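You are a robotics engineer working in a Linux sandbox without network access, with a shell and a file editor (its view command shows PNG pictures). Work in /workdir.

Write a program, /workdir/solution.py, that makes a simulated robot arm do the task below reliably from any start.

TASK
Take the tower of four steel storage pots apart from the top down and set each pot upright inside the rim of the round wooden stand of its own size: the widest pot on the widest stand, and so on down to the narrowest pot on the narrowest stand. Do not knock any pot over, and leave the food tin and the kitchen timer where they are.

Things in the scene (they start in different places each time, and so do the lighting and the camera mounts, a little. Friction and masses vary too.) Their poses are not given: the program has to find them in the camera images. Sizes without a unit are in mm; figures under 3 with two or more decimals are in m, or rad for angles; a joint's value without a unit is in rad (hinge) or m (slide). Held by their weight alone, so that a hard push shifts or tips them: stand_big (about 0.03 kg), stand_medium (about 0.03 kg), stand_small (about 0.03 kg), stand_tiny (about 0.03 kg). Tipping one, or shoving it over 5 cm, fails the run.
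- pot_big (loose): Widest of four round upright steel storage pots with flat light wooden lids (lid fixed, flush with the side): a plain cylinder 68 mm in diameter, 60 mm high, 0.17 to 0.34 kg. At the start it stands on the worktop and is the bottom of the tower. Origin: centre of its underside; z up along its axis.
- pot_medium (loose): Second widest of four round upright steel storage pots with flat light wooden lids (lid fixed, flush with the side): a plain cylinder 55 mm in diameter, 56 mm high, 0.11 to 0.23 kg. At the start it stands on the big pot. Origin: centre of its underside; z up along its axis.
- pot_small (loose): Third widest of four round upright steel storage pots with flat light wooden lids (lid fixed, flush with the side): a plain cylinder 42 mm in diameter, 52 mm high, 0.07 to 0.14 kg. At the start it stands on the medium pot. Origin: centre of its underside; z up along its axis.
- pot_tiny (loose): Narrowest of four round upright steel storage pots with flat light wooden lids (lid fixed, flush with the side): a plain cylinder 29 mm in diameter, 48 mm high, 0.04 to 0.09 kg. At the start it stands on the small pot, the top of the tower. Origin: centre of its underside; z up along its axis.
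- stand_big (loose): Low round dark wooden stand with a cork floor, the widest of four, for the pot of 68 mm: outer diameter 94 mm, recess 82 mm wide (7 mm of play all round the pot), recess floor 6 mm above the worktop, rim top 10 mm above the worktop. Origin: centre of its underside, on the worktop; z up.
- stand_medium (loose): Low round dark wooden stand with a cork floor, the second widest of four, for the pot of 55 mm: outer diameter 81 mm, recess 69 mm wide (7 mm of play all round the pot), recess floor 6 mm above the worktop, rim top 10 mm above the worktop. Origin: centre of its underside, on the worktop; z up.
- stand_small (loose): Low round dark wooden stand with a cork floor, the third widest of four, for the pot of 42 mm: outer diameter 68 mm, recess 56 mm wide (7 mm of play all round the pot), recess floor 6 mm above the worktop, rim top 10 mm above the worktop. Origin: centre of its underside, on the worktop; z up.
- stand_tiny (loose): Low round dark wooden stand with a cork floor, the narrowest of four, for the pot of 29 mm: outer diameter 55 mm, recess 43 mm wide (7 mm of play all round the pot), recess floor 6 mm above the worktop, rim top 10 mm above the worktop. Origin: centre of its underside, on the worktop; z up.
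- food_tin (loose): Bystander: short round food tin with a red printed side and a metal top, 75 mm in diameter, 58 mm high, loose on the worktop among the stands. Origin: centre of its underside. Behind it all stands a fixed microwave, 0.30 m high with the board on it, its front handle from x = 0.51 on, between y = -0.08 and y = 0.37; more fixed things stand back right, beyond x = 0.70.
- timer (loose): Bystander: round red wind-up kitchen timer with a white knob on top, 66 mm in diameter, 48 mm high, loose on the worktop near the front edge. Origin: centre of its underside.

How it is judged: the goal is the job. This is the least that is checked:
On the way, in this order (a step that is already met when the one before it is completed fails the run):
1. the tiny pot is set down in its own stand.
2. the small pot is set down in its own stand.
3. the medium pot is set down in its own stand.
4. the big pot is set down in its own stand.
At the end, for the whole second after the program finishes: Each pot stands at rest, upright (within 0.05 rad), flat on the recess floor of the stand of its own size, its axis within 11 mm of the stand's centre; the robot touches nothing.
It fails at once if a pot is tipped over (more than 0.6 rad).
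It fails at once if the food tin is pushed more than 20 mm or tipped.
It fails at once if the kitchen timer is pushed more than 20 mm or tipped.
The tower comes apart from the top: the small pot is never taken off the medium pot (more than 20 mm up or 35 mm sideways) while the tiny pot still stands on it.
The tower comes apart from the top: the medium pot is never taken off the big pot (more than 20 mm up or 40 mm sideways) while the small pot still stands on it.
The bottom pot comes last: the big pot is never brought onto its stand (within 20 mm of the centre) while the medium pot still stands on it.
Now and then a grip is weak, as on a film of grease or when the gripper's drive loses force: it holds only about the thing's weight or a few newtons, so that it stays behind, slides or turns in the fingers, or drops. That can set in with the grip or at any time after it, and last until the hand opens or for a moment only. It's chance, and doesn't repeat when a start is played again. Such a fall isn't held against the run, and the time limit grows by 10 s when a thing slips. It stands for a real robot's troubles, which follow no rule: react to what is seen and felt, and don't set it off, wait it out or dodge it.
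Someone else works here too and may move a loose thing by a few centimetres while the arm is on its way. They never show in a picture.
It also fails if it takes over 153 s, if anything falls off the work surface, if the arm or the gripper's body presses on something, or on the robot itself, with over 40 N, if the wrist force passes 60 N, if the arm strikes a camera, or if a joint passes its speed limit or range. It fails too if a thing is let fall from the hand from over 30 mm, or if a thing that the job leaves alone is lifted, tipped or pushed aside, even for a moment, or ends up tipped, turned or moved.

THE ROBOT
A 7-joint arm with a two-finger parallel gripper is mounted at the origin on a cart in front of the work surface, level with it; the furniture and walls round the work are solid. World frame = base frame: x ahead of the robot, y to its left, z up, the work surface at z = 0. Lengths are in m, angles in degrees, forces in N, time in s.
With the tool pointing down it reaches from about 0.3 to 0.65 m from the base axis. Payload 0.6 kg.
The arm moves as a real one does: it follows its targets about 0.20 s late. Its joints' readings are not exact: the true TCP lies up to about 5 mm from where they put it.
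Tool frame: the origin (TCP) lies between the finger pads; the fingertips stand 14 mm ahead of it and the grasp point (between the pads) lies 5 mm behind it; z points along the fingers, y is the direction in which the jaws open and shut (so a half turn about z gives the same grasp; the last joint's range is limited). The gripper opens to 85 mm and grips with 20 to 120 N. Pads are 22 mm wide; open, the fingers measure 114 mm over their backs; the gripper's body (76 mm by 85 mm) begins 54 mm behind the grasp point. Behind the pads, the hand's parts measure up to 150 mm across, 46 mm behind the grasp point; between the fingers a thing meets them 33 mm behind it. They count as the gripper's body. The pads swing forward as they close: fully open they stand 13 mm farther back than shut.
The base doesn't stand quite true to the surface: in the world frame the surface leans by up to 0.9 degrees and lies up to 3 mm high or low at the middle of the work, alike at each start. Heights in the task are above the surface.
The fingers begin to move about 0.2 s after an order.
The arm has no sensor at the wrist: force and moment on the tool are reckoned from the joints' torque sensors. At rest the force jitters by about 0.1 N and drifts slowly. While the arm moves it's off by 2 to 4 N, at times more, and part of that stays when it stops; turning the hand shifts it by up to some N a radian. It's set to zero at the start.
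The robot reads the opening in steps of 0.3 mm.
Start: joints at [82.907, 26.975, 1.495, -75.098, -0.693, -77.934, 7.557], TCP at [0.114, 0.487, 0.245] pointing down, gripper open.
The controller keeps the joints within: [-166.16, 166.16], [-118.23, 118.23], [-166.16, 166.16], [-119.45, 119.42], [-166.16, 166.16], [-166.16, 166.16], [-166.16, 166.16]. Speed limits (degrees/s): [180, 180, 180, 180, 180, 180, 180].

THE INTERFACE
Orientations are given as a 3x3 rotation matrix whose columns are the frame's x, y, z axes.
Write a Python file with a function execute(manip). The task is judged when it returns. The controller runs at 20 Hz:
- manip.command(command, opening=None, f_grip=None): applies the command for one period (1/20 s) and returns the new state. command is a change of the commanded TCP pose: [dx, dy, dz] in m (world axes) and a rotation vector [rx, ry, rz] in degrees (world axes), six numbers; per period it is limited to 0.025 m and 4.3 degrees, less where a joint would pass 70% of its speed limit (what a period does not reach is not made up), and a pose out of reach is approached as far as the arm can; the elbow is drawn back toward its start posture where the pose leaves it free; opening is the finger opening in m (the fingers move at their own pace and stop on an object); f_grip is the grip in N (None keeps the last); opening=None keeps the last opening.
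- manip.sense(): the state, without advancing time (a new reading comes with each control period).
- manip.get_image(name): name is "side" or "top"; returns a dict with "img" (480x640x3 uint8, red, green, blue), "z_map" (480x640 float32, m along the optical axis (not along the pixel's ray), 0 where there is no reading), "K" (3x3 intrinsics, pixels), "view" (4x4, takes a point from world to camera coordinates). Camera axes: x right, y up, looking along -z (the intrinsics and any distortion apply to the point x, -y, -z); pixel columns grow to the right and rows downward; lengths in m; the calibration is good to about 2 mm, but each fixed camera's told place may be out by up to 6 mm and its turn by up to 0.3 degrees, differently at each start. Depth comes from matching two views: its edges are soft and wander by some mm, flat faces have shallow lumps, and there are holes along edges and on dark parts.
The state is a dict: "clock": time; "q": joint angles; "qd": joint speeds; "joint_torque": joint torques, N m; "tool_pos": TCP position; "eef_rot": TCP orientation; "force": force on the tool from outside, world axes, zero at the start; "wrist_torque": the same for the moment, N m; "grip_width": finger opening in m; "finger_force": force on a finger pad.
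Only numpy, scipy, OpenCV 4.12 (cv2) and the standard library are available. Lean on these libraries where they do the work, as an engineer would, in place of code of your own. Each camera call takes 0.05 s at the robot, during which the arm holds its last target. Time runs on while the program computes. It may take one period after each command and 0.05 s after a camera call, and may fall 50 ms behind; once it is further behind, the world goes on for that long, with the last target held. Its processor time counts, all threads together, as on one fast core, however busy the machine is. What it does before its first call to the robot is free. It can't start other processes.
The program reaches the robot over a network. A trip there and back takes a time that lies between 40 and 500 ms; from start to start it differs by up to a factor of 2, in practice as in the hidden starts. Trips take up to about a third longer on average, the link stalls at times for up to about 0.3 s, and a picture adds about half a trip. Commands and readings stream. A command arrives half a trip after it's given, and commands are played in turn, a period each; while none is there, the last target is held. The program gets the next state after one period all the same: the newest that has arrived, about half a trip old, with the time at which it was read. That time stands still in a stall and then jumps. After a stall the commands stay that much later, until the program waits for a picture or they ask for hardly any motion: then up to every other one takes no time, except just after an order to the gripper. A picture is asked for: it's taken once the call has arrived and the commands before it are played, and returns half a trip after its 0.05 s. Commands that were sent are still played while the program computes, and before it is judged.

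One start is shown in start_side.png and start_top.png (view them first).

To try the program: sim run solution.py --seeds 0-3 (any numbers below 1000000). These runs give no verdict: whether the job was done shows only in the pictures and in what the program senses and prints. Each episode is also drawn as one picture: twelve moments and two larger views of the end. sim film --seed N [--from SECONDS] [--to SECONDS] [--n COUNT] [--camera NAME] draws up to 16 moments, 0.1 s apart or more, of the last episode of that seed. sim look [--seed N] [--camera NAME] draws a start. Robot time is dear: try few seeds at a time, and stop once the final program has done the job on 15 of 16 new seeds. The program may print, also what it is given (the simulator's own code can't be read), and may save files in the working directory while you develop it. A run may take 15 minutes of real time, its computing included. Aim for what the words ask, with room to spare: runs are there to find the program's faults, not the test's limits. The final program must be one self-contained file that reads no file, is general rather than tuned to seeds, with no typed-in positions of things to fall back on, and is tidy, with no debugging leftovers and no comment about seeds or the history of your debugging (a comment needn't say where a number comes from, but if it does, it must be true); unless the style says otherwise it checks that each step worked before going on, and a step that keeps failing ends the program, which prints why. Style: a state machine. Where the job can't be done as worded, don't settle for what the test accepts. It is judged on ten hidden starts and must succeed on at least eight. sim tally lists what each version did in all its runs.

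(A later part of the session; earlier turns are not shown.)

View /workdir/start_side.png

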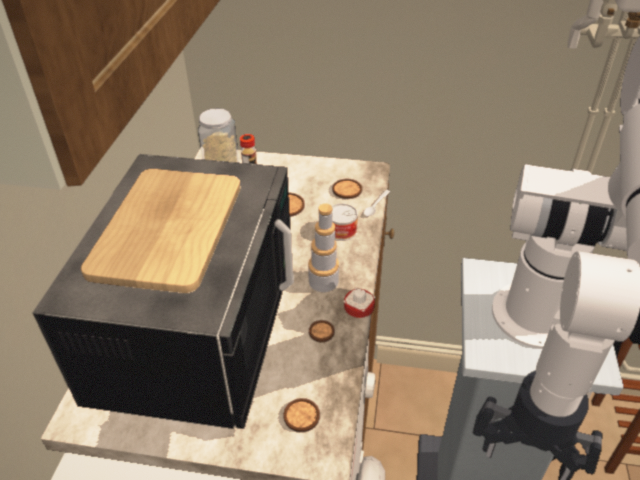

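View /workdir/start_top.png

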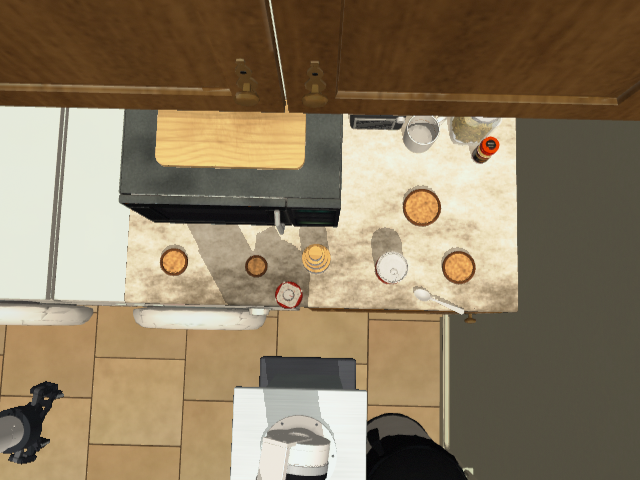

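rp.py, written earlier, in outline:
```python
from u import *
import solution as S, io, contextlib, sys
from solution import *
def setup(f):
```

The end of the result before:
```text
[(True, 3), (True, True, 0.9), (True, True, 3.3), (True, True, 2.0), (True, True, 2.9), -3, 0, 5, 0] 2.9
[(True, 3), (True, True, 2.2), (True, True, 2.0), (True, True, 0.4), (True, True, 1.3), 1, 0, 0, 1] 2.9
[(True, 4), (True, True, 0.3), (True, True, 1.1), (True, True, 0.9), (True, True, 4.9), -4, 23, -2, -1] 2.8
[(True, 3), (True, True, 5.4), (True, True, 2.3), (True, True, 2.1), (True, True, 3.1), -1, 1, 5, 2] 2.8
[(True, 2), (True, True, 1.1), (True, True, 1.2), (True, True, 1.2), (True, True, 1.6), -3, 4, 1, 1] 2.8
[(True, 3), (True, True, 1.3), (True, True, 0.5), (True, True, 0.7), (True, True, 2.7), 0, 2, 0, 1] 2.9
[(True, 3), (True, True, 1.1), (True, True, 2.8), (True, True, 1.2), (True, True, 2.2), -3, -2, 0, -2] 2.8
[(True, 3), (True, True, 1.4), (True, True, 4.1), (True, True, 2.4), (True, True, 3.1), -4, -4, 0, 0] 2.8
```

```bash
cd /workdir; cat > t2.py <<'E'
from rp import *
R=[]
for f in sorted(glob.glob('data/r_*')):
    log,p,P,sc=setup(f);ff=np.array([s['finger_force'] for a,s in log]);w=np.array([s['grip_width'] for a,s in log]);X=np.array([s['tool_pos'] for a,s in log])
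    print([(round(match_outline([P[0]],o,z,q,.004).support,2).item(),round(match_outline([P[1]],o,z,q,.004).support,2).item()) for o,t in ((stand_outline,sc.stands),(pot_outline,sc.pots)) for z,q in t.items()])
    for i in [i for i in range(1,len(w)-8) if ff[i-1]>15 and ff[i]<=15 and w[i+8]>w[i]+.004 and w[i-1]>.02]:
        if abs(X[i,1]+.2755)>.001:
          q=sc.above_table(X[i-1],.006);z=size_of(w[i-1]);M=[match_outline(v,pot_outline,z,q,.03) for v in ([P[-2]],[P[-1]],P[-2:])]
          R.append(np.hstack([q[:2]]+[np.r_[(m.position-q)[:2]*1e3,m.support] for m in M]))
R=np.array(R);print(np.round(R[R[:,1].argsort()],2))
E
python3 t2.py
```

```text
[(0.73, 0.03), (0.75, 0.6), (0.76, 0.64), (0.76, 0.65), (0.31, 0.49), (0.31, 0.42), (0.29, 0.41), (0.19, 0.38)]
[(0.77, 0.6), (0.77, 0.64), (0.78, 0.18), (0.79, 0.55), (0.3, 0.3), (0.32, 0.39), (0.32, 0.41), (0.25, 0.4)]
[(0.69, 0.61), (0.69, 0.41), (0.72, 0.62), (0.71, 0.34), (0.33, 0.53), (0.33, 0.37), (0.31, 0.45), (0.17, 0.42)]
[(0.76, 0.19), (0.77, 0.66), (0.79, 0.62), (0.78, 0.67), (0.3, 0.51), (0.29, 0.43), (0.27, 0.42), (0.16, 0.37)]
[(0.74, 0.2), (0.73, 0.61), (0.75, 0.55), (0.77, 0.25), (0.29, 0.51), (0.25, 0.5), (0.27, 0.37), (0.08, 0.42)]
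[(0.71, 0.05), (0.72, 0.19), (0.73, 0.56), (0.73, 0.63), (0.34, 0.56), (0.34, 0.41), (0.38, 0.45), (0.16, 0.41)]
[(0.75, 0.58), (0.74, 0.59), (0.78, 0.61), (0.76, 0.19), (0.33, 0.47), (0.31, 0.45), (0.34, 0.48), (0.22, 0.45)]
[(0.72, 0.62), (0.72, 0.66), (0.72, 0.63), (0.76, 0.67), (0.29, 0.52), (0.28, 0.29), (0.25, 0.14), (0.18, 0.15)]
[[  0.47  -0.39   0.25   0.5    0.53   1.    -1.     0.61   0.75   0.     1.13]
 [  0.45  -0.36  -2.75  -0.5    0.48  -2.75  -1.5    0.65  -2.75  -0.5    1.13]
 [  0.45  -0.35   1.     1.25   0.46   1.75  -1.5    0.61   1.25   0.75   1.04]
 [  0.47  -0.35   0.5   -0.25   0.47   1.    -3.     0.58   0.5   -1.     1.02]
 [  0.59  -0.29   0.5   -0.5    0.47   0.75  -0.5    0.33   0.75  -0.75   0.8 ]
 [  0.6   -0.27  -0.75   0.25   0.51 -27.5   28.75   0.06  -0.75   0.5    0.51]
 [  0.59  -0.27   0.75  -0.75   0.5   -0.25   2.     0.15   0.5   -0.75   0.66]
 [  0.62  -0.26  -0.25  -0.5    0.49 -19.25 -17.5    0.04  -0.25  -0.5    0.49]
 [  0.59  -0.26  -1.25   1.25   0.52   0.25   1.     0.21  -1.     1.25   0.71]
 [  0.6   -0.25   0.75  -0.75   0.45   0.25  -1.25   0.18   0.75  -0.75   0.62]
 [  0.41  -0.24  -0.75   0.     0.53  -0.5   -1.25   0.59  -0.5   -0.25   1.11]
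 [  0.43  -0.23  -1.    -0.5    0.45  -0.5   -1.75   0.57  -1.    -1.     1.02]
 [  0.43  -0.19  -2.25  -1.5    0.43  -1.25  -2.75   0.61  -1.5   -1.75   1.03]
 [  0.43  -0.19  -0.25  -1.     0.49  -0.5   -1.25   0.64  -0.5   -1.     1.13]
 [  0.46  -0.06   1.    -1.5    0.47  -1.    -1.5    0.63   0.    -1.5    1.07]
 [  0.46  -0.04  -0.75  -1.25   0.39   0.    -3.5    0.62  -0.5   -1.5    0.99]
 [  0.46  -0.04  -1.5   -0.75   0.53  -0.75  -1.5    0.6   -1.25  -1.     1.13]
 [  0.45  -0.03  -0.25  -0.25   0.37  -1.5   -1.75   0.58  -1.5   -1.5    0.92]
 [  0.46  -0.03   0.25  -0.5    0.39   0.    -2.75   0.66   0.    -1.5    1.03]
 [  0.45  -0.02   0.    -0.25   0.51   0.    -1.5    0.61   0.    -1.     1.11]
 [  0.45   0.12  -0.25  -0.5    0.4   -1.    -3.     0.61  -0.75  -1.     0.96]
 [  0.46   0.12   0.5   -1.     0.47  -0.25  -1.5    0.6    0.25  -1.     1.05]
 [  0.46   0.14  -0.75  -1.25   0.52  -1.5   -1.75   0.65  -1.25  -1.5    1.17]
 [  0.45   0.15  -1.25  -1.25   0.44  -1.    -2.75   0.65  -1.25  -1.75   1.07]
 [  0.46   0.15  -1.25  -0.75   0.44  -1.25  -3.25   0.62  -1.25  -1.75   1.01]
 [  0.44   0.15  -0.5   -1.75   0.53   0.    -3.5    0.68  -0.25  -2.25   1.19]
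 [  0.45   0.29  -0.5   -0.75   0.55   0.    -1.     0.6   -0.25  -0.75   1.14]
 [  0.45   0.29   1.    -1.5    0.49   0.75  -3.75   0.65   0.75  -2.5    1.09]
 [  0.43   0.3    0.5   -2.25   0.53   0.75  -2.5    0.66   0.5   -2.5    1.19]
 [  0.45   0.31  -1.25  -2.25   0.56  -1.    -3.5    0.65  -1.    -3.     1.2 ]
 [  0.45   0.32  -0.25  -1.25   0.5   -0.25  -2.75   0.66  -0.25  -2.     1.14]]
```

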